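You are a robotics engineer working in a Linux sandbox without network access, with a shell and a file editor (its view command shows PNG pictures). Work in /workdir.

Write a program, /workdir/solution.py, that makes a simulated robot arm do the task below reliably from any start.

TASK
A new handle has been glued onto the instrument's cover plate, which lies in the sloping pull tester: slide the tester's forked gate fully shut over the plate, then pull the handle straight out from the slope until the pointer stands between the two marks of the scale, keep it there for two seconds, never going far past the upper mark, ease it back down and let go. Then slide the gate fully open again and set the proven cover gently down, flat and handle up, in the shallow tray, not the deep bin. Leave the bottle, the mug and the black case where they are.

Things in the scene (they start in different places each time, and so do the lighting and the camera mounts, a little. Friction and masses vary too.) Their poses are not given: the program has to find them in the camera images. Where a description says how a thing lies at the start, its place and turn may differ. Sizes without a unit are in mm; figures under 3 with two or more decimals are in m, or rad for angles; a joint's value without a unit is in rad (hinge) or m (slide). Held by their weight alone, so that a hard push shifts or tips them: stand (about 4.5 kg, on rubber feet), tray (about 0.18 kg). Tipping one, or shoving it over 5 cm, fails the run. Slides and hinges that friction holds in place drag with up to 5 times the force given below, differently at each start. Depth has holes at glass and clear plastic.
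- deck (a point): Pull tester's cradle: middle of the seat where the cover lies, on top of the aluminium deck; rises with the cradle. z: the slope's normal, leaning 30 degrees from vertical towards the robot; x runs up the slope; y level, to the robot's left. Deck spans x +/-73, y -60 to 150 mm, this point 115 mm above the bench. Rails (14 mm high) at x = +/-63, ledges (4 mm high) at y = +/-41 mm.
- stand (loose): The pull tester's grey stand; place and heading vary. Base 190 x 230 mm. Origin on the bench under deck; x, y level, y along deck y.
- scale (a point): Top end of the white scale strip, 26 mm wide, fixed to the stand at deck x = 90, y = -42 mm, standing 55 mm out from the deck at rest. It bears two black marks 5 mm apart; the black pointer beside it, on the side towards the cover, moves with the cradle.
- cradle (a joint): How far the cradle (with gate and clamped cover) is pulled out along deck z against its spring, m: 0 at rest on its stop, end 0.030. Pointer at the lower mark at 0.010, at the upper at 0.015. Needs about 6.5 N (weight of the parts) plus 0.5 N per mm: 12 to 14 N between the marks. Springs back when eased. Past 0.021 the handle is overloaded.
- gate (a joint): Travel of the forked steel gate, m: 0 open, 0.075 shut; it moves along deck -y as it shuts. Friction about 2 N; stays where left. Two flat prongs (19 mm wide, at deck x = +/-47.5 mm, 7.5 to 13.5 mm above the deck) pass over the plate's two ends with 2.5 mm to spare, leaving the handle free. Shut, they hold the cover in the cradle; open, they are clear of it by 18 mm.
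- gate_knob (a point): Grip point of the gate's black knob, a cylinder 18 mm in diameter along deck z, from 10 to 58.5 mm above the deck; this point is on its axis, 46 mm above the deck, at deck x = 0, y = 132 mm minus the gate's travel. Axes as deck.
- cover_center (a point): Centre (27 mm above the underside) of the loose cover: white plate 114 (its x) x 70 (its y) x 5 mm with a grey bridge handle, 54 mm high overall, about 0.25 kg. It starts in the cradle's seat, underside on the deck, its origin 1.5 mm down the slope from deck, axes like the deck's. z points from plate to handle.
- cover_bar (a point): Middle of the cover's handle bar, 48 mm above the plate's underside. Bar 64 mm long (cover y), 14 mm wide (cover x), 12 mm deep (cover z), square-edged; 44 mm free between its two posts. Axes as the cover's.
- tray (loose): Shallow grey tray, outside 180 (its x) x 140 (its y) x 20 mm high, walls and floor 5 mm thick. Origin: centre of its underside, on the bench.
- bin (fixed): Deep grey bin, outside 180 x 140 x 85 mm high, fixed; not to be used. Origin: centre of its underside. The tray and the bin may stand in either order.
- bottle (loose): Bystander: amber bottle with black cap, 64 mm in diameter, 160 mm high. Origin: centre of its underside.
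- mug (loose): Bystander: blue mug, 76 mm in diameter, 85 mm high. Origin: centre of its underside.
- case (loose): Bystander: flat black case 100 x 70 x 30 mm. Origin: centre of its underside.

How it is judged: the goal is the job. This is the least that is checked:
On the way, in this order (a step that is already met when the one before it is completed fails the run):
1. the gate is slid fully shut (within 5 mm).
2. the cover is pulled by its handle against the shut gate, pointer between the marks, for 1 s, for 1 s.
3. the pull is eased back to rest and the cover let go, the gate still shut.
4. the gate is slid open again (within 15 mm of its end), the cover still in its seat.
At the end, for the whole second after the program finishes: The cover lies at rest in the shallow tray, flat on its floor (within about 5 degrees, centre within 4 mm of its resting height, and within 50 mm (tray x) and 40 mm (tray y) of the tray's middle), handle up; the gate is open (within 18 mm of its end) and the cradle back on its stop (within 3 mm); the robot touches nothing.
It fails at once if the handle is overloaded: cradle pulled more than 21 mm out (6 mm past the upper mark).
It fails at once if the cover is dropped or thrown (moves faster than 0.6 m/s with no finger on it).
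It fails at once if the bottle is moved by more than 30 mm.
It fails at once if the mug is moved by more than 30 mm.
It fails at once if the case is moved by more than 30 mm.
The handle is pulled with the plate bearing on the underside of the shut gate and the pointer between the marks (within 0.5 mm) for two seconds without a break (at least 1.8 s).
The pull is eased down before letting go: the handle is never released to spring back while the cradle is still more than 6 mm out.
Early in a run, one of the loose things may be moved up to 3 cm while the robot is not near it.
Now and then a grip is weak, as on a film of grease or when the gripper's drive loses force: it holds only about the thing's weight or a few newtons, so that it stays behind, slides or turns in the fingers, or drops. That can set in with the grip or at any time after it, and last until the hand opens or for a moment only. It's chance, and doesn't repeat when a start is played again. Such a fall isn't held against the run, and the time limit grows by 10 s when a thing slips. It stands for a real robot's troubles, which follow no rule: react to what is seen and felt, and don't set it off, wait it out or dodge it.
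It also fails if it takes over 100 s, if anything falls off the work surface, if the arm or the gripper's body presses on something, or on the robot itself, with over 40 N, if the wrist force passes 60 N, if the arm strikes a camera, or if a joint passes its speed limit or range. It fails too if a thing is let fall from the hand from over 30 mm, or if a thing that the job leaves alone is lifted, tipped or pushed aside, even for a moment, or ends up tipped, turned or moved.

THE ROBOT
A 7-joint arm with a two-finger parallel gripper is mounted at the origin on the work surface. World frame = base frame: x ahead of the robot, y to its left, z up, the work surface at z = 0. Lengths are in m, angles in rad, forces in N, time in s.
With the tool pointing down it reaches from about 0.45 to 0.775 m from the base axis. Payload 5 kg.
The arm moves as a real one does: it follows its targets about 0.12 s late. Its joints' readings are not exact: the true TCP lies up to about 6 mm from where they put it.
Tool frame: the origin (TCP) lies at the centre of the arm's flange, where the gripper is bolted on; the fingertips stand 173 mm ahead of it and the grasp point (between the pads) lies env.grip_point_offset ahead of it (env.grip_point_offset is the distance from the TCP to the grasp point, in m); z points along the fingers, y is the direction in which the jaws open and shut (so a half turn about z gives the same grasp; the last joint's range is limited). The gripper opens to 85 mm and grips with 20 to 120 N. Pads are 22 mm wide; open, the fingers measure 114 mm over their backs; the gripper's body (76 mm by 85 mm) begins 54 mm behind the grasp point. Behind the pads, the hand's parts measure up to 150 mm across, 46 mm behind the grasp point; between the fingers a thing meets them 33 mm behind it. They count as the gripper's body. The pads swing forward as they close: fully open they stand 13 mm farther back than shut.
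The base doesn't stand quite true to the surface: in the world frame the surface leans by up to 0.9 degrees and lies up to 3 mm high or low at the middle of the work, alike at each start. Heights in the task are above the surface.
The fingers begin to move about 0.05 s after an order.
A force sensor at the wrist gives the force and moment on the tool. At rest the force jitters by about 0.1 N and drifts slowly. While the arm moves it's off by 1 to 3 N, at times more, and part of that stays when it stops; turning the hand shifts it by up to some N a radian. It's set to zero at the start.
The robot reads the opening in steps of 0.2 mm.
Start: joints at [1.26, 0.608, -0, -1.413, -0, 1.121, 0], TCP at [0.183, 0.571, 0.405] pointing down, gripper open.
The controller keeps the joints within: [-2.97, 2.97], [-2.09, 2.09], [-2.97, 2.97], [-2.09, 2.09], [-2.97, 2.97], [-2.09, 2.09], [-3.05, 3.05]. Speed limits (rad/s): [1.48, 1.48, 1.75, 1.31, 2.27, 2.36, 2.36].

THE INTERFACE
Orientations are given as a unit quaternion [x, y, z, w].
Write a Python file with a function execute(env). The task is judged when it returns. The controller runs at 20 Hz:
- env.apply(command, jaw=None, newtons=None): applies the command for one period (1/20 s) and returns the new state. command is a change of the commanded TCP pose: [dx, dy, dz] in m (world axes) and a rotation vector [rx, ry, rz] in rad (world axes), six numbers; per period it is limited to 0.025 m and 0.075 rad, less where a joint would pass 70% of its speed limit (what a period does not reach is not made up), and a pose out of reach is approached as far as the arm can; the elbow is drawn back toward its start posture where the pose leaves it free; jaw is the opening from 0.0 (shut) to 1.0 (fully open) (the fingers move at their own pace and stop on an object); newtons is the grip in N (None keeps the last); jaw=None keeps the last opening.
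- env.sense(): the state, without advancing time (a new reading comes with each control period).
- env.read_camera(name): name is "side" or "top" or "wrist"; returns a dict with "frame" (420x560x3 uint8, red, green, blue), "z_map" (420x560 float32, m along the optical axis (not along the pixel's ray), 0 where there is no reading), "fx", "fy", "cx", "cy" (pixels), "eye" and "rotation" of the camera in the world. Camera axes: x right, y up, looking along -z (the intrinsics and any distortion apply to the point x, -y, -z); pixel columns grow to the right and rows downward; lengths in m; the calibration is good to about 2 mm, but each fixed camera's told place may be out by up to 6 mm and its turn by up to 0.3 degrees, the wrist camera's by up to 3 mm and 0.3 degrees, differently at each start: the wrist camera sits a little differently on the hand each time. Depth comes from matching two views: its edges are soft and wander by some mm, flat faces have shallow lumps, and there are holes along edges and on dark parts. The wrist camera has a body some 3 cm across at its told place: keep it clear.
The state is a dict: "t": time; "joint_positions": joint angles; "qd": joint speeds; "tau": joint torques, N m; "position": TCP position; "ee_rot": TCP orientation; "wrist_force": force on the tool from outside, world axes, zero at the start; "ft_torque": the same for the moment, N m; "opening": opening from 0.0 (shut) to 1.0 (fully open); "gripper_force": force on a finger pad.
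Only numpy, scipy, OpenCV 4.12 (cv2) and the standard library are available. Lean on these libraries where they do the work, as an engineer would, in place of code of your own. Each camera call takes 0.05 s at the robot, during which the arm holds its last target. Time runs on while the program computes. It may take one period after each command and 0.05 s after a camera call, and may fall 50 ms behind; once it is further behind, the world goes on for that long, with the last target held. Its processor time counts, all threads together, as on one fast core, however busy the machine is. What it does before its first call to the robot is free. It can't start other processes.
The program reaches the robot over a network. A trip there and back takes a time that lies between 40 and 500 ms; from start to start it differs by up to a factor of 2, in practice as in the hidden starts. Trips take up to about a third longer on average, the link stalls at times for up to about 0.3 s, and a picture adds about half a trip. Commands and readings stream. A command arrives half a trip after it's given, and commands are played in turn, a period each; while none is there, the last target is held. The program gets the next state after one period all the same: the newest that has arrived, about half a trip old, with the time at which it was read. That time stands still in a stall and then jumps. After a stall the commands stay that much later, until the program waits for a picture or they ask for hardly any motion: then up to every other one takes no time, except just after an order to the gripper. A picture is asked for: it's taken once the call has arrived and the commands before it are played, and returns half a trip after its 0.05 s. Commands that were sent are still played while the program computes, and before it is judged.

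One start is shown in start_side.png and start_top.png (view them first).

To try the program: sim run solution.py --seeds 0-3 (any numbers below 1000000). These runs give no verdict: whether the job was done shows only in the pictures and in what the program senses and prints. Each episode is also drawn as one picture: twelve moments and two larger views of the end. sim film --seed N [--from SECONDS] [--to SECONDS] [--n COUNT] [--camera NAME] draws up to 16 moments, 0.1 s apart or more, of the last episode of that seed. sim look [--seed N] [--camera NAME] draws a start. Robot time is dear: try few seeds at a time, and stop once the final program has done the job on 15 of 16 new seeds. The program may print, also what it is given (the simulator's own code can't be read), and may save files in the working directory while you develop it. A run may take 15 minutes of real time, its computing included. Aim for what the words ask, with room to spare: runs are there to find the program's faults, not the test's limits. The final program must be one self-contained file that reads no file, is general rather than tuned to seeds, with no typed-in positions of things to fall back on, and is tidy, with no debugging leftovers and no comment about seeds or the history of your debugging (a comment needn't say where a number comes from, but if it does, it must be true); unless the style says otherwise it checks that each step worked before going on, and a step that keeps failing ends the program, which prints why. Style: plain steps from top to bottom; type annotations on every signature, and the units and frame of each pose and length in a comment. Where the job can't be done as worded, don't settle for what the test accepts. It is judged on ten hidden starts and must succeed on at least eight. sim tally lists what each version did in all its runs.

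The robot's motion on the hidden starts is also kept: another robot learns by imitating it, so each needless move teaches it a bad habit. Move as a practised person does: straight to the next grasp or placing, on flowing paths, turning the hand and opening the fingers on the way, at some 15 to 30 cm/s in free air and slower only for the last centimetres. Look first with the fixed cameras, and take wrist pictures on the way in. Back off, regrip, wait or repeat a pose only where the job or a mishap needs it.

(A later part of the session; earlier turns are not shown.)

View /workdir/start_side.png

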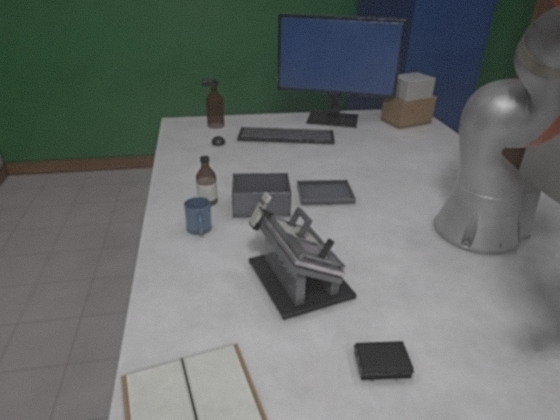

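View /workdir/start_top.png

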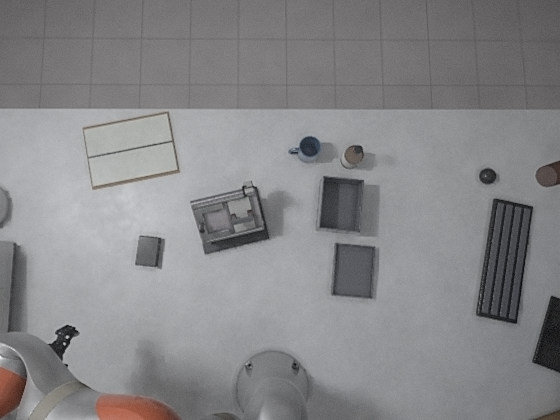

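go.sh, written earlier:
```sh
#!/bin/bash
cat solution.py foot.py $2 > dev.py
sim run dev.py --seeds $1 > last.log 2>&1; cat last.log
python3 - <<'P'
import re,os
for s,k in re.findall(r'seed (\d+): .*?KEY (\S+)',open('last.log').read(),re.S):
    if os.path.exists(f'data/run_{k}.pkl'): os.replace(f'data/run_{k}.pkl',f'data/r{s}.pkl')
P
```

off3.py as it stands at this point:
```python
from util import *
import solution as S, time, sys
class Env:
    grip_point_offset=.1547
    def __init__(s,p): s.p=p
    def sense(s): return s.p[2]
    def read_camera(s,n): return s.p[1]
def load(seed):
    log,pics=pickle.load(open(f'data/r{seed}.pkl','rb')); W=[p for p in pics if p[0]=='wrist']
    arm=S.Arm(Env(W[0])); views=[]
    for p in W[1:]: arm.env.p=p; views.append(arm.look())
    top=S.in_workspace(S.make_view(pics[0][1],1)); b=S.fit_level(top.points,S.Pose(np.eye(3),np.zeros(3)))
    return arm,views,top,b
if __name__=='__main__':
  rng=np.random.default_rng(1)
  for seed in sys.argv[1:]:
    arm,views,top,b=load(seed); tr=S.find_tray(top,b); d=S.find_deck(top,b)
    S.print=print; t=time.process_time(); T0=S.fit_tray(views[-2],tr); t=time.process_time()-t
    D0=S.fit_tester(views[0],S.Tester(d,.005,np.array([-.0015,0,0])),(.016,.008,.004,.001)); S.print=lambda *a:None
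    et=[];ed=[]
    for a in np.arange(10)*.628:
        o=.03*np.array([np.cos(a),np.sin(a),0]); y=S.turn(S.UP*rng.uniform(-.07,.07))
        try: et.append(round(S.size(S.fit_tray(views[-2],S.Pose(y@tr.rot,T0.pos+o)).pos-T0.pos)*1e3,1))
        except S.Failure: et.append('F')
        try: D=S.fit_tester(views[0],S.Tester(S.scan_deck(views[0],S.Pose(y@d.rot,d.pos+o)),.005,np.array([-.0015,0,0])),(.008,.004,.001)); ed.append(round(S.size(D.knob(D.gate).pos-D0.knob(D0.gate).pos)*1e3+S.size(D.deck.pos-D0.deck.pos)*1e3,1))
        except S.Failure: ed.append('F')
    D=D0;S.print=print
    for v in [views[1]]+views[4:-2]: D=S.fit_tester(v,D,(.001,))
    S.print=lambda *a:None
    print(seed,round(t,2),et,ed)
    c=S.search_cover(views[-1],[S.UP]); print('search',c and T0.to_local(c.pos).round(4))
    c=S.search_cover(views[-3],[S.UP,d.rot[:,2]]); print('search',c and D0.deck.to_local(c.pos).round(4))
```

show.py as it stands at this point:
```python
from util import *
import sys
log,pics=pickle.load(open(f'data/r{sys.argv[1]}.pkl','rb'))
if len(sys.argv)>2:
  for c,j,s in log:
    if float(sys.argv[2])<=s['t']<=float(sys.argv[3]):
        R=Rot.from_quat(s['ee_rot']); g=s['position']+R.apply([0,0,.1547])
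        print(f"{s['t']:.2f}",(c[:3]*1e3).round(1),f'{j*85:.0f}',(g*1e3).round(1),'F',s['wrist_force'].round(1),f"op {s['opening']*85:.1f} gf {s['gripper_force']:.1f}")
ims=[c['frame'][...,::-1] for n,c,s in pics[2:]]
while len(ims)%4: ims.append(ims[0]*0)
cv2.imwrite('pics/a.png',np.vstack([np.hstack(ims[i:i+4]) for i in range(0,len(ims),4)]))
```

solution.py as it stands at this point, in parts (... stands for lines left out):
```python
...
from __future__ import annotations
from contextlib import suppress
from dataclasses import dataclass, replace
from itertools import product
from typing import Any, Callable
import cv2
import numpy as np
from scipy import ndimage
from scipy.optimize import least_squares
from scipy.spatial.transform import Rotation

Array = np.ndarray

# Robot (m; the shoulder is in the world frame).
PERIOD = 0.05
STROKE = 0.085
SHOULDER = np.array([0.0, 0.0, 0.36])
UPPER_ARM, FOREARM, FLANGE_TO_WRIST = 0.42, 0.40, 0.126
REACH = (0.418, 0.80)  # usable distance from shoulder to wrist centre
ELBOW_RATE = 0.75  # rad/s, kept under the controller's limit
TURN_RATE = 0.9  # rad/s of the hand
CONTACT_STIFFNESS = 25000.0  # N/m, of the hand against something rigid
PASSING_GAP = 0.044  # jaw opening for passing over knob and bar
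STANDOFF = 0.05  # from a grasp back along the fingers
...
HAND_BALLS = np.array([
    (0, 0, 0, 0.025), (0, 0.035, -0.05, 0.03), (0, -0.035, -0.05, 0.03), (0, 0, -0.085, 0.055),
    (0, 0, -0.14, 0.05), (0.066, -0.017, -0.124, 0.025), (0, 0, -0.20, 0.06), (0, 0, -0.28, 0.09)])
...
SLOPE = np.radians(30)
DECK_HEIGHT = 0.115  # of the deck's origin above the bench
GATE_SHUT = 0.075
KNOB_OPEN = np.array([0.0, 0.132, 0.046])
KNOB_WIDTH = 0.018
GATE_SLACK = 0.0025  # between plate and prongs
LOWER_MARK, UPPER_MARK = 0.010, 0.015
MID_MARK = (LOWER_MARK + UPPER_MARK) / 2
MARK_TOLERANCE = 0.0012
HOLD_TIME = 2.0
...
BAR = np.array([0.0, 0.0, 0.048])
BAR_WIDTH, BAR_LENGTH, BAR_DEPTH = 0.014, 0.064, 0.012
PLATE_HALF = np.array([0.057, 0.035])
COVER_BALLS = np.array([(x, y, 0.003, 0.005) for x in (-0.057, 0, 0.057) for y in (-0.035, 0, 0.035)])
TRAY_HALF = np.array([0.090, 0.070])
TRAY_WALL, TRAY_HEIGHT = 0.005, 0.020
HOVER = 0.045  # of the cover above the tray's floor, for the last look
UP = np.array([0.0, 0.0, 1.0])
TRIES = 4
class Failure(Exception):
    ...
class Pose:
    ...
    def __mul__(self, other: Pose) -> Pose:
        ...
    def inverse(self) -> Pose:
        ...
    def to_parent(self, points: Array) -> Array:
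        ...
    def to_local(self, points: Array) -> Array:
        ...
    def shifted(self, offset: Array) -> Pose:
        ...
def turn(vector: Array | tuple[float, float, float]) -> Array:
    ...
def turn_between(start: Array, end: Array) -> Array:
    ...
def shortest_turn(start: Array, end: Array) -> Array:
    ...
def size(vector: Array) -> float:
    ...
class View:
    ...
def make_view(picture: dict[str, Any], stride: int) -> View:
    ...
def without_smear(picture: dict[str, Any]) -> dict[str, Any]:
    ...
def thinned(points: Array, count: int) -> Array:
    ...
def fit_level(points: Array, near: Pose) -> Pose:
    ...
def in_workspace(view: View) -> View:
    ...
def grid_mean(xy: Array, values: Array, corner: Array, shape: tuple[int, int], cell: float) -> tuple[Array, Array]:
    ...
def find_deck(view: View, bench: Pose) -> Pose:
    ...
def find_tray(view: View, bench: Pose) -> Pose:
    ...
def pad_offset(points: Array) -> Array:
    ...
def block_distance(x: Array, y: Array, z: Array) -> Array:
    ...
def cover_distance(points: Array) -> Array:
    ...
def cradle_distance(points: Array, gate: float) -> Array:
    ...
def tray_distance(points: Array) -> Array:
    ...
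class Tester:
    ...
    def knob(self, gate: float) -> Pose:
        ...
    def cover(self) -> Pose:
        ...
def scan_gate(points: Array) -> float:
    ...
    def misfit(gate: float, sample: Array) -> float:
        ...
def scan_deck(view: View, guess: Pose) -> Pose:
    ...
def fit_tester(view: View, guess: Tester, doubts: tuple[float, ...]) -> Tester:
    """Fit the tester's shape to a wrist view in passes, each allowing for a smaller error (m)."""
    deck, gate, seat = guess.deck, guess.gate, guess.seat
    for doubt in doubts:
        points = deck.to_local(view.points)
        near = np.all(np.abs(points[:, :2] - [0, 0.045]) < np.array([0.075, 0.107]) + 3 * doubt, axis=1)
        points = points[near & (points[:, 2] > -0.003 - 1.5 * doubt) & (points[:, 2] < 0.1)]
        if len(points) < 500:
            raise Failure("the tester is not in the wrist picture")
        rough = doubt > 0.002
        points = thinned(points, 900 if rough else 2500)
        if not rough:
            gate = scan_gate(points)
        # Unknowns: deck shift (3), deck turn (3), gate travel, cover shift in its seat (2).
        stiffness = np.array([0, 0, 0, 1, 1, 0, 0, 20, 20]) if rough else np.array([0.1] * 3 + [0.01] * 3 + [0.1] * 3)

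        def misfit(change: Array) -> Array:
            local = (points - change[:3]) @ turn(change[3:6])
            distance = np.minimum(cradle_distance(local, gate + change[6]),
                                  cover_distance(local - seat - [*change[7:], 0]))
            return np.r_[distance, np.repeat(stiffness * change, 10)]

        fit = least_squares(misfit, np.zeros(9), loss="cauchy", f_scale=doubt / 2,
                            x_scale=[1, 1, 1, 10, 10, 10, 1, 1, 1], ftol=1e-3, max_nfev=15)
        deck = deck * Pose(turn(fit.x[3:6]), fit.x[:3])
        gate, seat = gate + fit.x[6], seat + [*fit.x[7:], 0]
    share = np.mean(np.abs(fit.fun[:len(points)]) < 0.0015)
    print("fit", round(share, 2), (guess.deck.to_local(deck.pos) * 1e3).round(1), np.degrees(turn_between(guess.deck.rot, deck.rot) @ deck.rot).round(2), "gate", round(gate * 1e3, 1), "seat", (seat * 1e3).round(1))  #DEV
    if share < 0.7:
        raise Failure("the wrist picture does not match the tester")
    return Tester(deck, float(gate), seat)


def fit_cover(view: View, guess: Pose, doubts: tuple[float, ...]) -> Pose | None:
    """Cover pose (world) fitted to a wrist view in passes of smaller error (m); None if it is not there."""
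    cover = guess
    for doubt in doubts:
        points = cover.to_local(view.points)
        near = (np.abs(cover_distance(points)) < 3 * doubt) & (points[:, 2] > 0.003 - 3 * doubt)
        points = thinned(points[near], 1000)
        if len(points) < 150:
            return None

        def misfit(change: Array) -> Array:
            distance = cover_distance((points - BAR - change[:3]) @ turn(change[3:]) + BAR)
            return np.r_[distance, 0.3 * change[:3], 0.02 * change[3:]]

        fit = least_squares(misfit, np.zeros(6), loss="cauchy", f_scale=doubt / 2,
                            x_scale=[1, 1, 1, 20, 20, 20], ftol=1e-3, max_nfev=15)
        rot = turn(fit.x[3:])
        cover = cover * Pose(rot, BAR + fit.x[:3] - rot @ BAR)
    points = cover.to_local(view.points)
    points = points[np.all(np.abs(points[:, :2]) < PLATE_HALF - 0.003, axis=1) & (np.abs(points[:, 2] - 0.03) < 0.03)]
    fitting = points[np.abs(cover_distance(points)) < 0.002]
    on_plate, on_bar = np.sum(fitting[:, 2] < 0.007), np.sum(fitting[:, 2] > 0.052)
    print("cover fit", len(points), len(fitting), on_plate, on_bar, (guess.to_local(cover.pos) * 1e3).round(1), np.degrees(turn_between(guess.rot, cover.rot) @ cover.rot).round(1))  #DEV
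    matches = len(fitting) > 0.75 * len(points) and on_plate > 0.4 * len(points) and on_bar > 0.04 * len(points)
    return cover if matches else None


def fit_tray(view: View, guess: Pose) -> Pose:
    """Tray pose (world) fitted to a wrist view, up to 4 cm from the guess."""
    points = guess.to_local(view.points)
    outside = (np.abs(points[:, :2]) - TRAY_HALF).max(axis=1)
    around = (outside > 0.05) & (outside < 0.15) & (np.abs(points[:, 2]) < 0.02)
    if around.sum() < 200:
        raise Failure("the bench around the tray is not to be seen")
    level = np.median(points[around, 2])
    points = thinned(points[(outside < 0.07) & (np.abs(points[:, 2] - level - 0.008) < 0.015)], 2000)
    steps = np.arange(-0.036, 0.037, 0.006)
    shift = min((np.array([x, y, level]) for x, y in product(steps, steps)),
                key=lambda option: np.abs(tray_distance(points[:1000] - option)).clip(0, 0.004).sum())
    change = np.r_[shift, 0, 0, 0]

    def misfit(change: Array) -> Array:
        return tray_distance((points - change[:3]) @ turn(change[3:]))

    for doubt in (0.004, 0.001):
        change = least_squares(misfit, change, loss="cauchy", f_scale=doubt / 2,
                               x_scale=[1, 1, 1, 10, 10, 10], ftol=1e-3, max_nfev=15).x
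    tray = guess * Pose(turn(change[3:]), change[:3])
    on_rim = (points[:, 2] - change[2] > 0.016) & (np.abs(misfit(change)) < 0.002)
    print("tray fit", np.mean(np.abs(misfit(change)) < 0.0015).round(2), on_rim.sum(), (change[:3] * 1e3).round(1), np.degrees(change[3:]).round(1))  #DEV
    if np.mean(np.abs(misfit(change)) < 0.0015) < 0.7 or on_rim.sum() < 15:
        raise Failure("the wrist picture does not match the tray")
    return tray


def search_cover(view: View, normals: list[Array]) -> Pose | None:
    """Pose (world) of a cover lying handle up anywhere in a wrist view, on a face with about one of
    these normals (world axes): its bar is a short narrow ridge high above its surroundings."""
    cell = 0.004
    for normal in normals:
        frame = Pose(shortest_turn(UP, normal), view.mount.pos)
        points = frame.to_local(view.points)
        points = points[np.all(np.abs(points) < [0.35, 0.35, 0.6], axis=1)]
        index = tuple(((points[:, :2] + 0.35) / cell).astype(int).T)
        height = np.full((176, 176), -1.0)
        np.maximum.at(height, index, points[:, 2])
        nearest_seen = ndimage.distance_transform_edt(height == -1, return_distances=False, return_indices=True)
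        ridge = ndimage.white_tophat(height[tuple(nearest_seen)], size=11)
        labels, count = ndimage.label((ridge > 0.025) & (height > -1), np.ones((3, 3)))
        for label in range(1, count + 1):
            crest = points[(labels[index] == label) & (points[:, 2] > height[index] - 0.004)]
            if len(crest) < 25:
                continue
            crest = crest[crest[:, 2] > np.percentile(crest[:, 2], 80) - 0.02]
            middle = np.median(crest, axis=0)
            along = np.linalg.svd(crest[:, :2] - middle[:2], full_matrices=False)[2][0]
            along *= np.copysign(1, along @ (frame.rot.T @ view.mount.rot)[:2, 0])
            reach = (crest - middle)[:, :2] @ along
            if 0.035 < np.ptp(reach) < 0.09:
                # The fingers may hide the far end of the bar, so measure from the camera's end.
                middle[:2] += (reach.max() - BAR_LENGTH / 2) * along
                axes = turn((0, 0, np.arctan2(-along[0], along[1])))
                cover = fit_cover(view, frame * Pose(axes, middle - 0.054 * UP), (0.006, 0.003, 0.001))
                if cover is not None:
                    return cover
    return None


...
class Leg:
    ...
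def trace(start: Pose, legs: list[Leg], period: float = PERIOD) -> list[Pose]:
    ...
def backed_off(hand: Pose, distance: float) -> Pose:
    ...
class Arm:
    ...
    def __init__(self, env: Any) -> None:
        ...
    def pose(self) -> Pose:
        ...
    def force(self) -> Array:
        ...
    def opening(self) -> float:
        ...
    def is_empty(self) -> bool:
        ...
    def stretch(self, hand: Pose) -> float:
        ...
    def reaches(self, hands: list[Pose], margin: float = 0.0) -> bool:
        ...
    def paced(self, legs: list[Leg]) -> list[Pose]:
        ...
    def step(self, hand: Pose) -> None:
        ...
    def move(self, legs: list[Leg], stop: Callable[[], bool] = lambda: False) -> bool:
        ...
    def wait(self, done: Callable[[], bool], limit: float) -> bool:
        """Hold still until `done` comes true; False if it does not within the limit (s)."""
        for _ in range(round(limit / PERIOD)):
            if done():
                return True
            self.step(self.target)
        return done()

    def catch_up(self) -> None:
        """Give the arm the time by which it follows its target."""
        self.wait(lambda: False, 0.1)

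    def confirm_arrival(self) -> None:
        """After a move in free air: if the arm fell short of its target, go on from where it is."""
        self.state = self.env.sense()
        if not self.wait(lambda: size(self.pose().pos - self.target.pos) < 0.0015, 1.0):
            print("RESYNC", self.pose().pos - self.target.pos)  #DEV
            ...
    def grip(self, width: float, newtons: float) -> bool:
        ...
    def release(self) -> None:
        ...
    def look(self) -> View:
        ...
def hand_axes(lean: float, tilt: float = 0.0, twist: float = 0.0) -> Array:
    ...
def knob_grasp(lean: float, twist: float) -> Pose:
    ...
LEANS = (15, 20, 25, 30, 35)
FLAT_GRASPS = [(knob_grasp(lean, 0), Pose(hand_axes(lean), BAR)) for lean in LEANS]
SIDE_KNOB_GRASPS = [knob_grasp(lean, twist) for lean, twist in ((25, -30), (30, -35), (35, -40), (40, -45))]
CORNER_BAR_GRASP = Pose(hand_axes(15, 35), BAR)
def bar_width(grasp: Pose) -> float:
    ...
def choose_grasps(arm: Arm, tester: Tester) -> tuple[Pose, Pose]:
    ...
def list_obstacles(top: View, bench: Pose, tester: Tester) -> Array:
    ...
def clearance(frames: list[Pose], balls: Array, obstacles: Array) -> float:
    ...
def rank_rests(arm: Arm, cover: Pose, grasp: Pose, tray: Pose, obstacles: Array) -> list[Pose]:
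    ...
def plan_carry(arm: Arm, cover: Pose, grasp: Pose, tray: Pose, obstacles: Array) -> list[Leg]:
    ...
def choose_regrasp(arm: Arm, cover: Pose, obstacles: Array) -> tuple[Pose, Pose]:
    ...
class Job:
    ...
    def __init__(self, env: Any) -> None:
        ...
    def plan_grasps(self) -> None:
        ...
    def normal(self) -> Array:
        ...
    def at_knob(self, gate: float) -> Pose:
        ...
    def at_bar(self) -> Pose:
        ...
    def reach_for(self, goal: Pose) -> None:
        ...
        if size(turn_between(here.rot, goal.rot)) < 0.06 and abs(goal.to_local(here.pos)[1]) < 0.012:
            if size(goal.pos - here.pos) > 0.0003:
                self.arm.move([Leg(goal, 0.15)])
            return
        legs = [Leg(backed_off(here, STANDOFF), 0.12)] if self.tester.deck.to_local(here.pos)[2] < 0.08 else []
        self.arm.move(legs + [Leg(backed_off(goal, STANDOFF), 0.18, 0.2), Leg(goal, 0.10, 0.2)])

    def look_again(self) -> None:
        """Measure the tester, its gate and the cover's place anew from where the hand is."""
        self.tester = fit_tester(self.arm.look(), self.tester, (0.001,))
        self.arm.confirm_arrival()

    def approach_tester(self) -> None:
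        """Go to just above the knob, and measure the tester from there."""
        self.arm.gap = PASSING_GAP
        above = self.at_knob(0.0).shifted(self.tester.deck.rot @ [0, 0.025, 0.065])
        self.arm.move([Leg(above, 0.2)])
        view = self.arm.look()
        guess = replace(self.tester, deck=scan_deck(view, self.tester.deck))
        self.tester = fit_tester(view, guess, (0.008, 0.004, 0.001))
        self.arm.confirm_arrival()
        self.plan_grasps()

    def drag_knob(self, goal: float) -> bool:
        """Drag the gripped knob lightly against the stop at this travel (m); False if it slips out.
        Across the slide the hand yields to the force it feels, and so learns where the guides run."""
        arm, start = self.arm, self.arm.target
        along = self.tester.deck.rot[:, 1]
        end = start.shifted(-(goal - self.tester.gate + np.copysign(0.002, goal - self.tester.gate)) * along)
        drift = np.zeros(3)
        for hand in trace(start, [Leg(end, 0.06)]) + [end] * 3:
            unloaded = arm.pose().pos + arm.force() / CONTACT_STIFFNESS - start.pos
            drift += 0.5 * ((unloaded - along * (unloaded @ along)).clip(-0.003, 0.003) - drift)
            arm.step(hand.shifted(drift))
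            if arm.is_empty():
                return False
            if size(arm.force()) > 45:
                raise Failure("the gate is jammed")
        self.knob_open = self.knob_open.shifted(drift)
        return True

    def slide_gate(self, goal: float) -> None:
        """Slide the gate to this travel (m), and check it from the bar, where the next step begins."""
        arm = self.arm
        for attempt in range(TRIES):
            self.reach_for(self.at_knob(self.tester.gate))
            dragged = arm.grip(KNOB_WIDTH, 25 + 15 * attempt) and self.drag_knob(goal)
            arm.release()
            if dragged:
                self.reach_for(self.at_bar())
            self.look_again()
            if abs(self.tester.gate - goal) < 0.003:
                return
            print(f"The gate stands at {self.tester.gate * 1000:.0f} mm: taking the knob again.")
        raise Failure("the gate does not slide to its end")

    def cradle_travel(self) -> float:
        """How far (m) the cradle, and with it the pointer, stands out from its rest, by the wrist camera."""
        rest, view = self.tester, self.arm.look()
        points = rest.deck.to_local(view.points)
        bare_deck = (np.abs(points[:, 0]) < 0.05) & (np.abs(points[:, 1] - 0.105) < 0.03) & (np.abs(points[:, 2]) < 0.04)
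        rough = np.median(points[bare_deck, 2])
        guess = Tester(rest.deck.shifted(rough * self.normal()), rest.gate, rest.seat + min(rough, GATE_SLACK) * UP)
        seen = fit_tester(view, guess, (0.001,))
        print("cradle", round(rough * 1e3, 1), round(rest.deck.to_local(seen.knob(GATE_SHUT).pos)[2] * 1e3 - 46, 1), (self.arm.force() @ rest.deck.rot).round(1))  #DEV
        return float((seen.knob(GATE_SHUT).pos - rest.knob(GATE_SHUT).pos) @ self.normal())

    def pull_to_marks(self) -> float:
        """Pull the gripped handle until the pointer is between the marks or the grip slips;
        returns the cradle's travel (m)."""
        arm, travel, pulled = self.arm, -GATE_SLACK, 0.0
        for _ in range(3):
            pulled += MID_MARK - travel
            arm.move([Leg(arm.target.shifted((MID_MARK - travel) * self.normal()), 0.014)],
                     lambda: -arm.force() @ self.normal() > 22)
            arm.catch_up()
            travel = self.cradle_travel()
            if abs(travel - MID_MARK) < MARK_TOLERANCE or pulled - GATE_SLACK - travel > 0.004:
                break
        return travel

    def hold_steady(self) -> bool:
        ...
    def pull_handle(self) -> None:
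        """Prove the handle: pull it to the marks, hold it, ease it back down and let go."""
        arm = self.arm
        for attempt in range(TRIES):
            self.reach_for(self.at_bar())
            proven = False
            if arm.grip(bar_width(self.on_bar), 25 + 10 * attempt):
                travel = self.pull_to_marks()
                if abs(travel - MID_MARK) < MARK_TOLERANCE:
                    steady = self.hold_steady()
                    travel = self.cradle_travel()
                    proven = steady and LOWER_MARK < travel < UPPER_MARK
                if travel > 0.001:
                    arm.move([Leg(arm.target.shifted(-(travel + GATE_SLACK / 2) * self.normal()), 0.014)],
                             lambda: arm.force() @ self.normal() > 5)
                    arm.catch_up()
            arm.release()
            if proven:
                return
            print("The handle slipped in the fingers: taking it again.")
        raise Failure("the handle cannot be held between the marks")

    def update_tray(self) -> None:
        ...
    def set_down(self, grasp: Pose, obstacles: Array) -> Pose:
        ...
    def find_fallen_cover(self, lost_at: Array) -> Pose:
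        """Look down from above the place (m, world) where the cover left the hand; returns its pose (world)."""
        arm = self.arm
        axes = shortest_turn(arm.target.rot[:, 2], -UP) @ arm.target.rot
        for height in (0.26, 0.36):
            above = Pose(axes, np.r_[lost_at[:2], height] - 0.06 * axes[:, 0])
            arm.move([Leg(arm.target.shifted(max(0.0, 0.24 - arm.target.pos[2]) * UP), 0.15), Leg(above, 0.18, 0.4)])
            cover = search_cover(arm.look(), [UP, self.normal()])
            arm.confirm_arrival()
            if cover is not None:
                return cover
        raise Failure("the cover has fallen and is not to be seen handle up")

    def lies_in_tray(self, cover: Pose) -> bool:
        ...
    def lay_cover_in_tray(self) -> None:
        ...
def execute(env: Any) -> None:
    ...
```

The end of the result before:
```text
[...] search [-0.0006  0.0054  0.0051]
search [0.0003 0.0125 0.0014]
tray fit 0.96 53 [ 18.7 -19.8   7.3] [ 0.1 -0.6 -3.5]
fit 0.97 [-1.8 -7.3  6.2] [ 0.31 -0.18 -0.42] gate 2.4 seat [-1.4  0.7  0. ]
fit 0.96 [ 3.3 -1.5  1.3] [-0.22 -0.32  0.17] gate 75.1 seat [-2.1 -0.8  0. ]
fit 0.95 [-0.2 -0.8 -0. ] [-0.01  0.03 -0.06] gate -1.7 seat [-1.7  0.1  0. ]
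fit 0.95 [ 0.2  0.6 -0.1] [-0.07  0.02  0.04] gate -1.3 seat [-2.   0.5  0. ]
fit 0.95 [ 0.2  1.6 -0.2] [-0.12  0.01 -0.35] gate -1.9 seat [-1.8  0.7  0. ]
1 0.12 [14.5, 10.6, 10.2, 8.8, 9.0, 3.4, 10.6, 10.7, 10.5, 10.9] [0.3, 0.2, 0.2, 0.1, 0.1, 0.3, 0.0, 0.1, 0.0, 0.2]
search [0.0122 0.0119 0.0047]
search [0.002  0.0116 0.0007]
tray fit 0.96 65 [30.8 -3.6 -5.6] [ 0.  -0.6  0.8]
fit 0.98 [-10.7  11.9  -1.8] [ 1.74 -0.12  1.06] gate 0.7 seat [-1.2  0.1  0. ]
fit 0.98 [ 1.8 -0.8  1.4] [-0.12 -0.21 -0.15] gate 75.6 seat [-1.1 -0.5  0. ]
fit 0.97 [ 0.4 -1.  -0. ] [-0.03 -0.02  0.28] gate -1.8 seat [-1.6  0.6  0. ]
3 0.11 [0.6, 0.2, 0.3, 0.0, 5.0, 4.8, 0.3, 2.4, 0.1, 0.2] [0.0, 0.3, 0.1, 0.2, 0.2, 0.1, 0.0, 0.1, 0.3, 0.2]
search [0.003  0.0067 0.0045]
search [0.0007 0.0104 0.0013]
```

```bash
cd /workdir; python3 - <<'E'
s=open('solution.py').read()
def rep(a,b):
    global s
    assert s.count(a)==1,a
    s=s.replace(a,b)
a=s.index("    points = thinned(points[(outside < 0.07)"); b=s.index("def search_cover")
s=s[:a]+'''    tray = guess * Pose(np.eye(3), level * UP)
    sample = thinned(view.points[(outside < 0.06) & (np.abs(points[:, 2] - level - 0.008) < 0.015)], 2000)
    for span, doubt in ((0.036, 0.004), (0.012, 0.001)):
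        points, steps = tray.to_local(sample), np.linspace(-span, span, 9)
        shift = min((np.array([x, y, 0]) for x, y in product(steps, steps)),
                    key=lambda option: np.abs(tray_distance(points[:1200] - option)).clip(0, 0.005).sum())
        change = least_squares(lambda change: tray_distance((points - change[:3]) @ turn(change[3:])),
                               np.r_[shift, 0, 0, 0], loss="cauchy", f_scale=doubt / 2,
                               x_scale=[1, 1, 1, 10, 10, 10], ftol=1e-3, max_nfev=15).x
        tray = tray * Pose(turn(change[3:]), change[:3])
    points = tray.to_local(sample)
    fitting = np.abs(tray_distance(points)) < 0.0015
    print("tray fit", fitting.mean().round(2), np.sum(fitting & (points[:, 2] > 0.016)), (guess.to_local(tray.pos) * 1e3).round(1), np.degrees(turn_between(guess.rot, tray.rot)).round(1))  #DEV
    if fitting.mean() < 0.7 or np.sum(fitting & (points[:, 2] > 0.016)) < 10:
        raise Failure("the wrist picture does not match the tray")
    return tray


'''+s[b:]
rep('''        near = (np.abs(cover_distance(points)) < 3 * doubt) & (points[:, 2] > 0.003 - 3 * doubt)
        points = thinned(points[near], 1000)
''','''        within = np.all(np.abs(points[:, :2]) < PLATE_HALF + 0.002, axis=1)
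        points = thinned(points[within & (np.abs(cover_distance(points)) < 3 * doubt) & (points[:, 2] > 0.003 - 3 * doubt)], 1000)
''')
rep("return Tester(deck, float(gate), seat)","return Tester(deck, float(np.clip(gate, 0, GATE_SHUT)), seat)")
rep("[UP, self.normal()]","[self.normal(), UP]")
open('solution.py','w').write(s)
E
sed -i 's/\[S.UP,d.rot\[:,2\]\]/[d.rot[:,2],S.UP]/; s/views\[-1\],\[S.UP\]/views[-1],[d.rot[:,2],S.UP]/' off3.py; OPENBLAS_NUM_THREADS=1 python3 off3.py 0 1 3 | grep -v ^fit
```

```text
tray score 0.72
tray fit 0.94 102 [ 9.8 -9.1  1.8] [ 0.2 -0.4  3. ]
0 0.08 [0.1, 0.3, 0.1, 0.1, 0.2, 0.1, 0.1, 0.0, 0.2, 0.1] [0.1, 0.3, 0.1, 0.3, 0.2, 0.2, 0.1, 0.2, 0.1, 0.2]
search [ 0.0022 -0.0007  0.005 ]
search [-0.0001 -0.0006  0.0015]
tray fit 0.96 66 [ 29.2 -20.3   7.5] [ 0.1 -0.6 -3.4]
1 0.08 [0.1, 0.5, 0.3, 0.2, 0.2, 0.6, 0.3, 0.2, 0.2, 0.2] [0.3, 0.2, 0.2, 0.1, 0.1, 0.3, 0.0, 0.1, 0.0, 0.2]
search [-0.0005  0.0007  0.0046]
search [0.0018 0.0006 0.0009]
tray fit 0.96 77 [31.  -3.7 -5.6] [ 0.1 -0.6  0.7]
3 0.1 [0.3, 0.4, 0.3, 0.4, 0.0, 0.2, 0.4, 0.6, 0.3, 0.2] [0.0, 0.3, 0.1, 0.2, 0.2, 0.1, 0.0, 0.1, 0.3, 0.2]
search [ 0.0021 -0.0003  0.0045]
search [ 0.0007 -0.0012  0.0014]
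```

```bash
cd /workdir; sed -i "s/for s,k in re.findall(r'seed (\\\\d+): .\*?KEY (\\\\S+)',open('last.log').read(),re.S):/for s,k in re.findall(r'seed (\\\\d+): (?:(?!\\\\nseed ).)*?KEY (\\\\S+)',open('last.log').read(),re.S):/" go.sh; grep findall go.sh; ./go.sh 10-12; ./go.sh 22; ./go.sh 25
```

```text
for s,k in re.findall(r'seed (\d+): (?:(?!\nseed ).)*?KEY (\S+)',open('last.log').read(),re.S):
seed 10: ran (23.74 s, 0.18 s of it while the program computed)
  peaks (forces smoothed over 0.04 s; joint_speed as a share of its limit): {'wrist_N': 18.93, 'joint_speed': 0.49}
  printed:
      0.2 tray score 0.72
      0.5 grasps 15.0 
      3.7 fit 0.98 [-7.2 -5.   1.2] [-0.71  0.03 -2.16] gate 4.9 seat [-1.4 -0.1  0. ]
      3.7 grasps 15.0 
      4.7 grip 17.0 26.6 [-0.6  1.4 -7.2]
      7.3 fit 0.98 [ 1.5 -0.1  1.6] [-0.05 -0.2  -0.19] gate 76.1 seat [-1.9 -1.   0. ]
      7.8 grip 13.4 27.0 [-0.4 -1.  -3.3]
      9.2 fit 0.98 [0.3 0.3 0.1] [-0.08 -0.05  0.07] gate 76.4 seat [-1.6 -1.3  2.5]
      9.2 cradle 12.1 12.2 [ -0.6   0.  -13.1]
     11.5 fit 0.98 [0.2 0.5 0.1] [-0.08 -0.06  0.11] gate 76.5 seat [-0.8 -1.4  2.5]
     11.5 cradle 12.2 12.3 [ -0.6   0.2 -13.1]
     13.9 grip 17.0 26.4 [-2.   3.8 -3.5]
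     16.9 fit 0.97 [ 0.3 -1.4  0. ] [-0.04 -0.06  0.07] gate -1.8 seat [-2.1  0.2  0. ]
     17.1 tray score 0.69
     17.1 tray moved [  7. -19.  -0.]
     17.1 carry 0.12 0.06 0.0 [-0.     0.     0.005] 0.068
     17.5 grip 13.1 50.1 [-1.2 -0.9 -8.8]
     19.7 tray fit 0.96 89 [10.3 -1.  -2.5] [ 0.  -0.5  0. ]
     19.7 cover fit 3574 3572 2938 518 [ 1.  -0.  -0.1] [0.  0.1 0.7]
     21.3 down [-1.   0.6  7.5] [ 0.   0.  -0.3]
     22.4 cover fit 2482 2481 2036 395 [ 0.8  0.7 -0. ] [-0.  -0.  -0.6]
     22.4 Done: the handle held, and the cover lies in the tray.
    KEY 0.46898_-0.01807
seed 11: ran (28.06 s, 0.25 s of it while the program computed)
  peaks (forces smoothed over 0.04 s; joint_speed as a share of its limit): {'wrist_N': 15.83, 'joint_speed': 0.56}
  printed:
      0.2 tray score 0.69
      0.4 grasps 25.0 
      3.2 fit 0.97 [-1.9 -0.2  0.8] [-1.46 -0.4  -4.11] gate 12.2 seat [-1.5  0.3  0. ]
      3.2 grasps 20.0 
      4.4 grip 17.0 26.6 [-0.1 -4.  -7. ]
      6.8 fit 0.97 [ 0.7 -0.6  1.6] [-0.02 -0.13 -0.16] gate 75.3 seat [-1.2 -0.1  0. ]
      7.3 grip 13.4 27.2 [-0.7 -0.8 -3.2]
      8.7 fit 0.98 [0.3 0.4 0.1] [-0.06 -0.   -0.09] gate 75.5 seat [-1.1 -0.4  2.5]
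      8.7 cradle 12.1 12.2 [ -0.3  -0.  -12.4]
     10.9 fit 0.98 [0.3 0.7 0.1] [-0.06 -0.04  0.1 ] gate 76.0 seat [-0.8 -0.9  2.5]
     10.9 cradle 12.2 12.3 [ -0.2  -0.  -12.4]
     13.3 grip 17.0 26.3 [-1.7  3.  -2.6]
     16.1 fit 0.98 [ 0.5 -0.2 -0. ] [-0.   -0.09  0.18] gate -1.6 seat [-1.7  0.1  0. ]
     16.4 tray score 0.68
     16.4 tray moved [-5. 25.  0.]
     16.4 carry 0.24 0.06 180.0 [-0.     0.     0.005] 0.065
     16.8 grip 13.0 50.6 [-1.6 -1.4 -7.4]
     24.3 tray fit 0.94 75 [11.2  4.2  1.2] [ 0.1 -0.6 -0. ]
     24.3 cover fit 3504 3503 2912 428 [ 1.3 -0.  -0.2] [-0.  -0.1  0.6]
     25.7 down [-0.5 -0.7  3. ] [ 0.   0.  -0.2]
     26.7 cover fit 2483 2479 2031 385 [-0.3 -0.  -0. ] [ 0.1  0.  -0.4]
     26.7 Done: the handle held, and the cover lies in the tray.
    KEY 0.43914_-0.01649
seed 12: ran (23.89 s, 0.15 s of it while the program computed)
  peaks (forces smoothed over 0.04 s; joint_speed as a share of its limit): {'wrist_N': 16.96, 'joint_speed': 0.56}
  printed:
      0.2 tray score 0.73
      0.4 grasps 35.0 
      3.2 fit 0.97 [0.9 2.9 4.6] [-0.47  0.23 -2.2 ] gate 5.7 seat [-0.9  0.1  0. ]
      3.2 grasps 30.0 
      4.2 grip 17.0 26.7 [-1.4  4.8 -4.9]
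      6.5 fit 0.97 [1.8 0.6 1.9] [-0.09 -0.12 -0.19] gate 76.4 seat [-1.3 -1.4  0. ]
      7.0 grip 13.4 27.7 [-1.5  0.1 -4.7]
      8.5 fit 0.96 [0.2 0.4 0.1] [-0.09 -0.05  0.03] gate 76.7 seat [-0.9 -1.9  2.5]
      8.5 cradle 12.1 12.1 [ -1.5  -0.7 -12.5]
     10.8 fit 0.97 [0.2 0.2 0. ] [-0.06 -0.04  0.08] gate 76.4 seat [-0.8 -1.6  2.5]
     10.8 cradle 12.2 12.1 [ -1.3  -0.7 -12.5]
     13.0 grip 17.0 26.6 [-1.8  2.6 -2. ]
     15.9 fit 0.98 [ 0.3 -1.7 -0. ] [-0.01 -0.05  0.15] gate -1.8 seat [-1.4  0.4  0. ]
     16.1 tray score 0.71
     16.1 tray moved [-20.  10.  -0.]
     16.2 carry 0.24 0.06 -17.0 [-0.     0.     0.005] 0.042
     16.6 grip 13.0 50.6 [-1.5 -0.5 -7.1]
     20.0 tray fit 0.96 139 [7.4 3.4 3.3] [ 0.4 -0.5  1.3]
     20.0 cover fit 3527 3527 2914 325 [ 1.4  0.  -0.1] [-0.   0.1  0.2]
     21.5 down [-0.5  0.4  3.8] [ 0.   0.  -0.4]
     22.5 cover fit 2736 2732 2250 375 [ 0.2  0.7 -0.1] [-0.1 -0.1 -0.3]
     22.5 Done: the handle held, and the cover lies in the tray.
    KEY 0.45166_-0.00169
seed 10 drawn, picture: /workdir/pics/film_42_10.png
seed 11 drawn, picture: /workdir/pics/film_42_11.png
seed 12 drawn, picture: /workdir/pics/film_42_12.png
3 run
seed 22: ran (27.18 s, 0.17 s of it while the program computed)
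  peaks (forces smoothed over 0.04 s; joint_speed as a share of its limit): {'wrist_N': 17.74, 'joint_speed': 0.59}
  printed:
      0.2 tray score 0.76
      0.4 grasps 30.0 CORNER
      3.1 fit 0.97 [-5.2 -1.7  1. ] [ 0.89 -0.4   0.19] gate 11.3 seat [-2.5  0.1  0. ]
      3.1 grasps 30.0 CORNER
      4.0 grip 17.0 27.1 [ -0.8  12.7 -11.8]
      8.0 fit 0.96 [ 1.1 -0.7  2. ] [-0.24 -0.14 -0.14] gate 76.3 seat [-1.8 -1.3  0. ]
      8.5 grip 16.6 24.4 [-0.4  3.8 -2.1]
      9.9 fit 0.96 [0.3 0.3 0.1] [-0.04 -0.03  0.01] gate 76.6 seat [-1.9 -1.5  2.5]
      9.9 cradle 12.0 12.1 [  1.8   0.6 -12.9]
     12.2 fit 0.97 [ 0.1 -0.1  0.1] [-0.07 -0.02 -0.06] gate 76.2 seat [-1.7 -1.2  2.5]
     12.2 cradle 12.1 12.1 [  1.8   0.5 -12.8]
     16.0 grip 17.0 26.8 [-2.2  6.3 -7.8]
     20.0 fit 0.96 [-0.1 -0.4  0. ] [-0.03  0.02 -0.15] gate -0.8 seat [-1.7 -0.9  0. ]
     20.2 tray score 0.78
     20.2 tray moved [22. -4.  0.]
     20.2 carry 0.16 0.06 0.0 [ 0.    -0.     0.005] 0.035
     20.6 grip 15.6 48.9 [-0.5  6.2 -3.9]
     23.2 tray fit 0.96 68 [ 9.4  6.9 -4.6] [ 0.3 -0.7 -1.6]
     23.2 cover fit 2663 2571 1936 492 [-1.1 -0.1  0. ] [ 0.   0.8 -0.3]
     24.9 down [0.4 0.5 4.2] [ 0.   0.  -0.4]
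     25.9 cover fit 2930 2861 2379 396 [ 0.5  1.  -0.2] [ 0.2  0.1 -0. ]
     25.9 Done: the handle held, and the cover lies in the tray.
    KEY 0.43649_-0.02054
seed 22 drawn, picture: /workdir/pics/film_43_22.png
1 run
seed 25: ran (35.18 s, 0.06 s of it while the program computed)
  peaks (forces smoothed over 0.04 s; joint_speed as a share of its limit): {'wrist_N': 16.07, 'joint_speed': 0.55}
  printed:
      0.1 tray score 0.69
      0.4 grasps 35.0 CORNER
      3.2 fit 0.96 [-9.2 -3.9  0.9] [-0.9  -0.37 -3.65] gate 4.4 seat [-2.5 -0.3  0. ]
      3.2 grasps 35.0 CORNER
      4.3 grip 17.0 26.9 [-1.6  7.7 -9.2]
      8.6 fit 0.97 [ 2.7 -1.7  2.2] [-0.45 -0.13  0.06] gate 75.4 seat [-2.  -0.6  0. ]
      9.1 grip 16.4 24.3 [-0.2  2.6 -0.8]
     10.6 fit 0.97 [ 0.1 -0.   0. ] [-0.02 -0.03 -0.02] gate 75.3 seat [-1.9 -0.4  2.5]
     10.6 cradle 12.1 12.2 [  0.9  -0.5 -12.4]
     12.9 fit 0.96 [ 0.1 -0.1  0. ] [0.   0.04 0.02] gate 75.3 seat [-2.2 -0.4  2.5]
     12.9 cradle 12.2 12.2 [  0.9  -0.5 -12.5]
     16.8 grip 16.9 27.4 [ -1.8  12.  -11.2]
     21.0 fit 0.95 [-0.3 -0.7  0.1] [0.01 0.   0.09] gate 4.7 seat [-1.5  0.5  0. ]
     21.0 The gate stands at 5 mm: taking the knob again.
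     23.6 grip 16.6 41.9 [ 1.5 -1.3  6.4]
     26.6 fit 0.95 [ 0.7  2.8 -0.4] [-0.2   0.02 -0.51] gate 3.0 seat [-1.6  0.4  0. ]
     26.8 tray score 0.69
     26.8 tray moved [ 12. -14.  -0.]
     26.8 carry 0.16 0.06 0.0 [0.    0.    0.005] 0.018
     27.4 grip 15.5 48.7 [-1.2  0.1 -5.6]
     31.2 tray fit 0.96 67 [10.  -0.6  6.7] [ 0.2 -0.7 -0.6]
     31.2 cover fit 2675 2574 1913 503 [-0.9  0.  -0.1] [ 0.1  0.7 -0.2]
     32.7 down [0.5 0.1 3.8] [ 0.   0.  -0.4]
     33.8 cover fit 2896 2807 2353 385 [ 0.3  0.4 -0.2] [ 0.2  0.  -0. ]
     33.8 Done: the handle held, and the cover lies in the tray.
    KEY 0.43971_-0.02354
seed 25 drawn, picture: /workdir/pics/film_44_25.png
1 run
```

```bash
cd /workdir; python3 - <<'E'
from off3 import *
arm,views,top,b=load(25); d=S.find_deck(top,b)
D=S.fit_tester(views[0],S.Tester(S.scan_deck(views[0],d),.005,np.array([-.0015,0,0])),(.008,.004,.001)); D=S.fit_tester(views[1],D,(.001,))
ims=[]
for v in (views[1],views[4],views[5]):
    Q=D.deck.to_local(v.points)*1e3; k=(abs(Q[:,0])<80)&(abs(Q[:,1]-45)<115)&(Q[:,2]>-10)&(Q[:,2]<62);Q=Q[k]; s=4
    im=np.zeros((230*s,160*s,3),'uint8'); cm=cv2.applyColorMap(np.clip((Q[:,2]+5)/25*255,0,255).astype('uint8')[:,None],cv2.COLORMAP_TURBO)[:,0]
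    for i in range(len(Q)): cv2.circle(im,(int((Q[i,0]+80)*s),int((160-Q[i,1])*s)),2,cm[i].tolist(),-1)
    for y in (53,57,123,141,150,37.5,44.5,32): cv2.line(im,(0,int((160-y)*s)),(640,int((160-y)*s)),(255,255,255),1); cv2.putText(im,str(y),(0,int((160-y)*s)),0,.4,(255,255,255))
    ims.append(im)
    P=S.thinned(Q/1e3,2500); print([round(np.abs(S.cradle_distance(P,g/1e3)).clip(0,.004).sum()*1e3) for g in range(-4,10)])
cv2.imwrite('pics/a.png',np.hstack(ims))
E
python3 show.py 25 18 18.7; cp pics/a.png pics/b.png
```

View /workdir/pics/film_42_11.png

```text
fit 0.96 [-9.2 -3.9  0.9] [-0.9  -0.37 -3.65] gate 4.4 seat [-2.5 -0.3  0. ]
fit 0.97 [ 2.7 -1.7  2.2] [-0.45 -0.13  0.06] gate 75.5 seat [-2.  -0.6  0. ]
[5176, 5151, 5128, 5103, 5079, 5062, 5048, 5032, 5013, 4990, 4965, 4937, 4912, 4887]
[3139, 3133, 3130, 3132, 3132, 3132, 3132, 3131, 3130, 3129, 3130, 3136, 3146, 3159]
[3392, 3396, 3398, 3398, 3398, 3398, 3399, 3402, 3404, 3403, 3406, 3421, 3442, 3464]
18.02 [ 0.   1.2 -0. ] 0 [437.2  94.3 159.3] F [-1.1 -7.5 -3.9] op 16.9 gf 25.4
18.07 [ 0.   0.7 -0. ] 0 [437.4  97.6 159.3] F [-0.4 -8.3 -3.7] op 16.9 gf 25.4
18.12 [-0.   0.1 -0. ] 0 [437.6 100.4 159.3] F [-1.1 -8.1 -3.5] op 16.9 gf 25.4
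18.17 [-0.  0. -0.] 0 [437.7 102.7 159.3] F [-0.6 -8.4 -3.4] op 16.9 gf 25.5
18.21 [-0.  0. -0.] 0 [437.8 104.3 159.3] F [-0.  -8.1 -3.3] op 16.9 gf 25.5
18.27 [-0.  0. -0.] 0 [437.8 105.8 159.3] F [-0.3 -7.9 -2.8] op 16.9 gf 25.5
18.32 [0. 0. 0.] 44 [437.8 106.5 159.3] F [  1.3 -14.4  -4. ] op 16.9 gf 25.2
18.36 [0. 0. 0.] 44 [437.8 106.6 159.2] F [  2.1 -16.4  -4.4] op 16.9 gf 25.1
18.43 [0. 0. 0.] 44 [437.8 106.7 159.2] F [  1.8 -15.1  -3. ] op 16.9 gf 25.3
18.46 [0. 0. 0.] 44 [437.8 106.7 159.2] F [  1.7 -15.   -2.8] op 16.9 gf 25.3
18.52 [0. 0. 0.] 44 [438.  107.6 159.2] F [-0.1  0.5  0.1] op 25.2 gf 0.0
18.57 [-0.1  0.7  1.4] 44 [438.1 107.9 159.2] F [-0.4  0.1  0.3] op 32.7 gf 0.0
18.62 [-0.3  1.9  4. ] 44 [438.1 107.9 159.2] F [-0.4  0.   0.3] op 38.8 gf 0.0
18.68 [-0.4  2.9  6.1] 44 [438.1 107.9 159.2] F [-0.3 -0.1  0.2] op 43.9 gf 0.0
```

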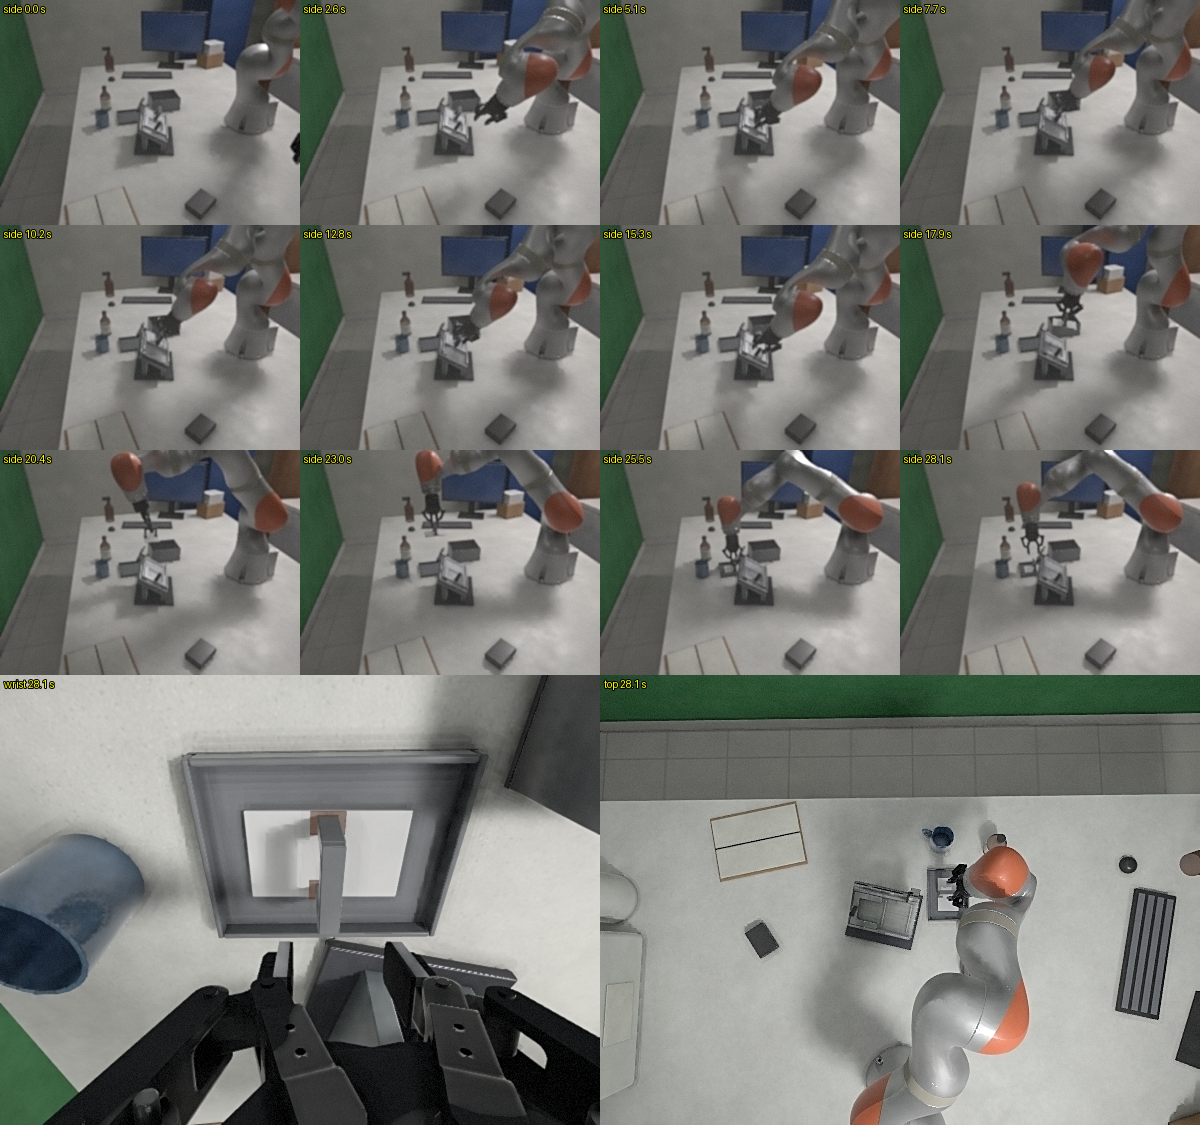

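```bash
cd /workdir; python3 - <<'E'
s=open('solution.py').read()
def rep(a,b):
    global s
    assert s.count(a)==1,a
    s=s.replace(a,b)
a=s.index("    def slide_gate"); b=s.index("    def cradle_travel")
s=s[:a]+'''    def slide_gate(self, goal: float) -> None:
        """Slide the gate to this travel (m), and check it while the fingers open."""
        arm = self.arm
        for attempt in range(TRIES):
            self.reach_for(self.at_knob(self.tester.gate))
            if arm.grip(KNOB_WIDTH, 25 + 15 * attempt):
                self.drag_knob(goal)
            arm.gap = PASSING_GAP
            arm.pause(0.2)
            self.tester = replace(self.tester, gate=fit_tester(arm.look(), self.tester, (0.001,)).gate)
            arm.release()
            if abs(self.tester.gate - goal) < 0.003:
                return
            print(f"The gate stands at {self.tester.gate * 1000:.0f} mm: taking the knob again.")
        raise Failure("the gate does not slide to its end")

'''+s[b:]
rep('''goal: float) -> bool:
        """Drag the gripped knob lightly against the stop at this travel (m); False if it slips out.''','''goal: float) -> None:
        """Drag the gripped knob lightly against the stop at this travel (m), or until it slips out.''')
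rep('''            if arm.is_empty():
                return False
            if size''','''            if arm.is_empty():
                return
            if size''')
rep('''shifted(drift)
        return True
''','''shifted(drift)
''')
rep('''    def catch_up(self) -> None:
        """Give the arm the time by which it follows its target."""
        self.wait(lambda: False, 0.1)
''','''    def pause(self, seconds: float) -> None:
        self.wait(lambda: False, seconds)
''')
s=s.replace("arm.catch_up()","arm.pause(FOLLOW_LAG)")
rep("STROKE = 0.085","FOLLOW_LAG = 0.1  # s by which the arm follows its target\nSTROKE = 0.085")
a=s.index("    def look_again"); b=s.index("    def approach_tester")
s=s[:a]+s[b:]
rep('''            self.reach_for(self.at_bar())
            proven = False
''','''            self.reach_for(self.at_bar())
            self.tester = fit_tester(arm.look(), self.tester, (0.001,))
            if self.tester.gate < GATE_SHUT - 0.004:
                raise Failure("the gate is no longer shut")
            arm.confirm_arrival()
            self.reach_for(self.at_bar())
            proven = False
''')
open('solution.py','w').write(s)
E
cat > inj.py <<'E'
# dev only: imitate slips by holding the jaws just wider than the thing
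_apply=_Env.apply
PLAN=PLAN_HERE
def _inj(s,c,jaw=None,newtons=None):
    if jaw==0 and getattr(s,'last',1)>0: s.n=getattr(s,'n',0)+1; s.k=0
    s.last=jaw; s.k=getattr(s,'k',0)+1
    if jaw==0 and s.n in PLAN:
        a,b,w=PLAN[s.n]
        if a<=s.k<b: jaw=w/85
    return _apply(s,c,jaw,newtons)
_Env.apply=_inj
E
sed 's/PLAN_HERE/{1:(20,99,20),3:(45,49,17),5:(14,24,21),7:(9,17,17)}/' inj.py > i1.py; ./go.sh 4 i1.py
```

```text
seed 4: ran (36.41 s, 0.32 s of it while the program computed)
  peaks (forces smoothed over 0.04 s; joint_speed as a share of its limit): {'wrist_N': 13.42, 'joint_speed': 0.59}
  printed:
      0.2 tray score 0.69
      0.4 grasps 15.0 
      3.5 fit 0.98 [-9.4 -3.7  3.4] [-1.1  -0.12 -3.25] gate 5.1 seat [-1.5  0.1  0. ]
      3.5 grasps 15.0 
      4.6 grip 17.0 26.6 [-0.1  0.8 -4.7]
      6.5 fit 0.99 [ 0.4 -1.3  0.9] [-0.01 -0.08 -0.27] gate 21.8 seat [-1.4  0.8  0. ]
      6.5 The gate stands at 22 mm: taking the knob again.
      7.3 grip 16.7 42.3 [-0.9 -0.  -6.6]
      8.8 fit 0.97 [ 0.5 -1.8  1. ] [-0.07 -0.08 -0.19] gate 74.2 seat [-0.9  1.2  0. ]
      9.5 fit 0.98 [ 0.7 -0.   1.4] [-0.11 -0.12 -0.37] gate 76.3 seat [-1.2 -0.9  0. ]
     10.0 grip 13.4 26.9 [-0.3 -1.3 -3.1]
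     11.4 fit 0.98 [ 0.5  0.7 -0.1] [ 0.03 -0.07  0.23] gate 76.7 seat [-1.1 -1.5  2.5]
     11.4 cradle 12.2 12.1 [ -0.7   0.9 -12.1]
     12.4 fit 0.98 [ 0.7 -0.9 -0.2] [ 0.15 -0.02  0.26] gate 75.0 seat [-1.5  0.1  0.1]
     12.4 cradle 0.1 0.1 [-0.3  0.2  0.2]
     12.6 The handle slipped in the fingers: taking it again.
     13.1 fit 0.97 [ 0.4 -0.5 -0. ] [0.04 0.01 0.13] gate 75.6 seat [-1.3 -0.6  0. ]
     13.6 grip 13.3 36.3 [-0.7 -0.9 -5.7]
     15.0 fit 0.98 [ 0.1 -0.3  0. ] [-0.   -0.04  0.02] gate 75.3 seat [-1.1 -0.4  2.5]
     15.0 cradle 12.0 12.0 [ -0.4   0.5 -12.5]
     17.3 fit 0.97 [0.1 0.2 0. ] [-0.   -0.09  0.04] gate 75.7 seat [-1.2 -0.8  2.5]
     17.3 cradle 12.1 12.1 [ -0.3   0.4 -12.6]
     19.5 grip 17.2 17.0 [-1.7 12.  -4.5]
     21.0 fit 0.96 [-1.2 -0.4 -1.3] [ 0.1   0.11 -0.02] gate 68.7 seat [-1.3  0.1  0. ]
     21.0 The gate stands at 69 mm: taking the knob again.
     21.9 grip 16.7 42.2 [-0.7  6.4 -8.5]
     23.6 fit 0.95 [-1.2 -0.6 -1.2] [0.03 0.1  0.2 ] gate -0.0 seat [-0.7 -0.6  0. ]
     23.9 tray score 0.75
     23.9 tray moved [ 15. -10.  -0.]
     23.9 carry 0.16 0.06 0.0 [-0.    -0.     0.005] 0.058
     25.2 grip 13.1 50.5 [-0.7 -1.7 -7.2]
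     26.5 The cover slipped from the fingers: looking for it.
     27.4 cover fit 2084 1973 1596 339 [-1.1  1.   0.1] [-0.3 -0.3 -0.5]
     27.4 carry 0.16 0.06 0.0 [-0.    -0.     0.005] 0.06
     29.1 grip 13.1 49.9 [ -0.6  -0.5 -10.6]
     32.0 tray fit 0.97 80 [12.8 -0.1  7.8] [ 0.  -0.7 -0.9]
     32.1 cover fit 3058 3053 2543 508 [ 1.4 -0.1  0.1] [0.3 0.1 1.4]
     33.6 down [-1.2  0.3  5.4] [ 0.   0.  -0.5]
     35.0 cover fit 2245 2234 1836 398 [-0.6  0.9 -0.2] [ 0.1 -0.  -1.1]
     35.0 Done: the handle held, and the cover lies in the tray.
    KEY 0.43319_-0.02144
seed 4 drawn, picture: /workdir/pics/film_45_4.png
1 run
```

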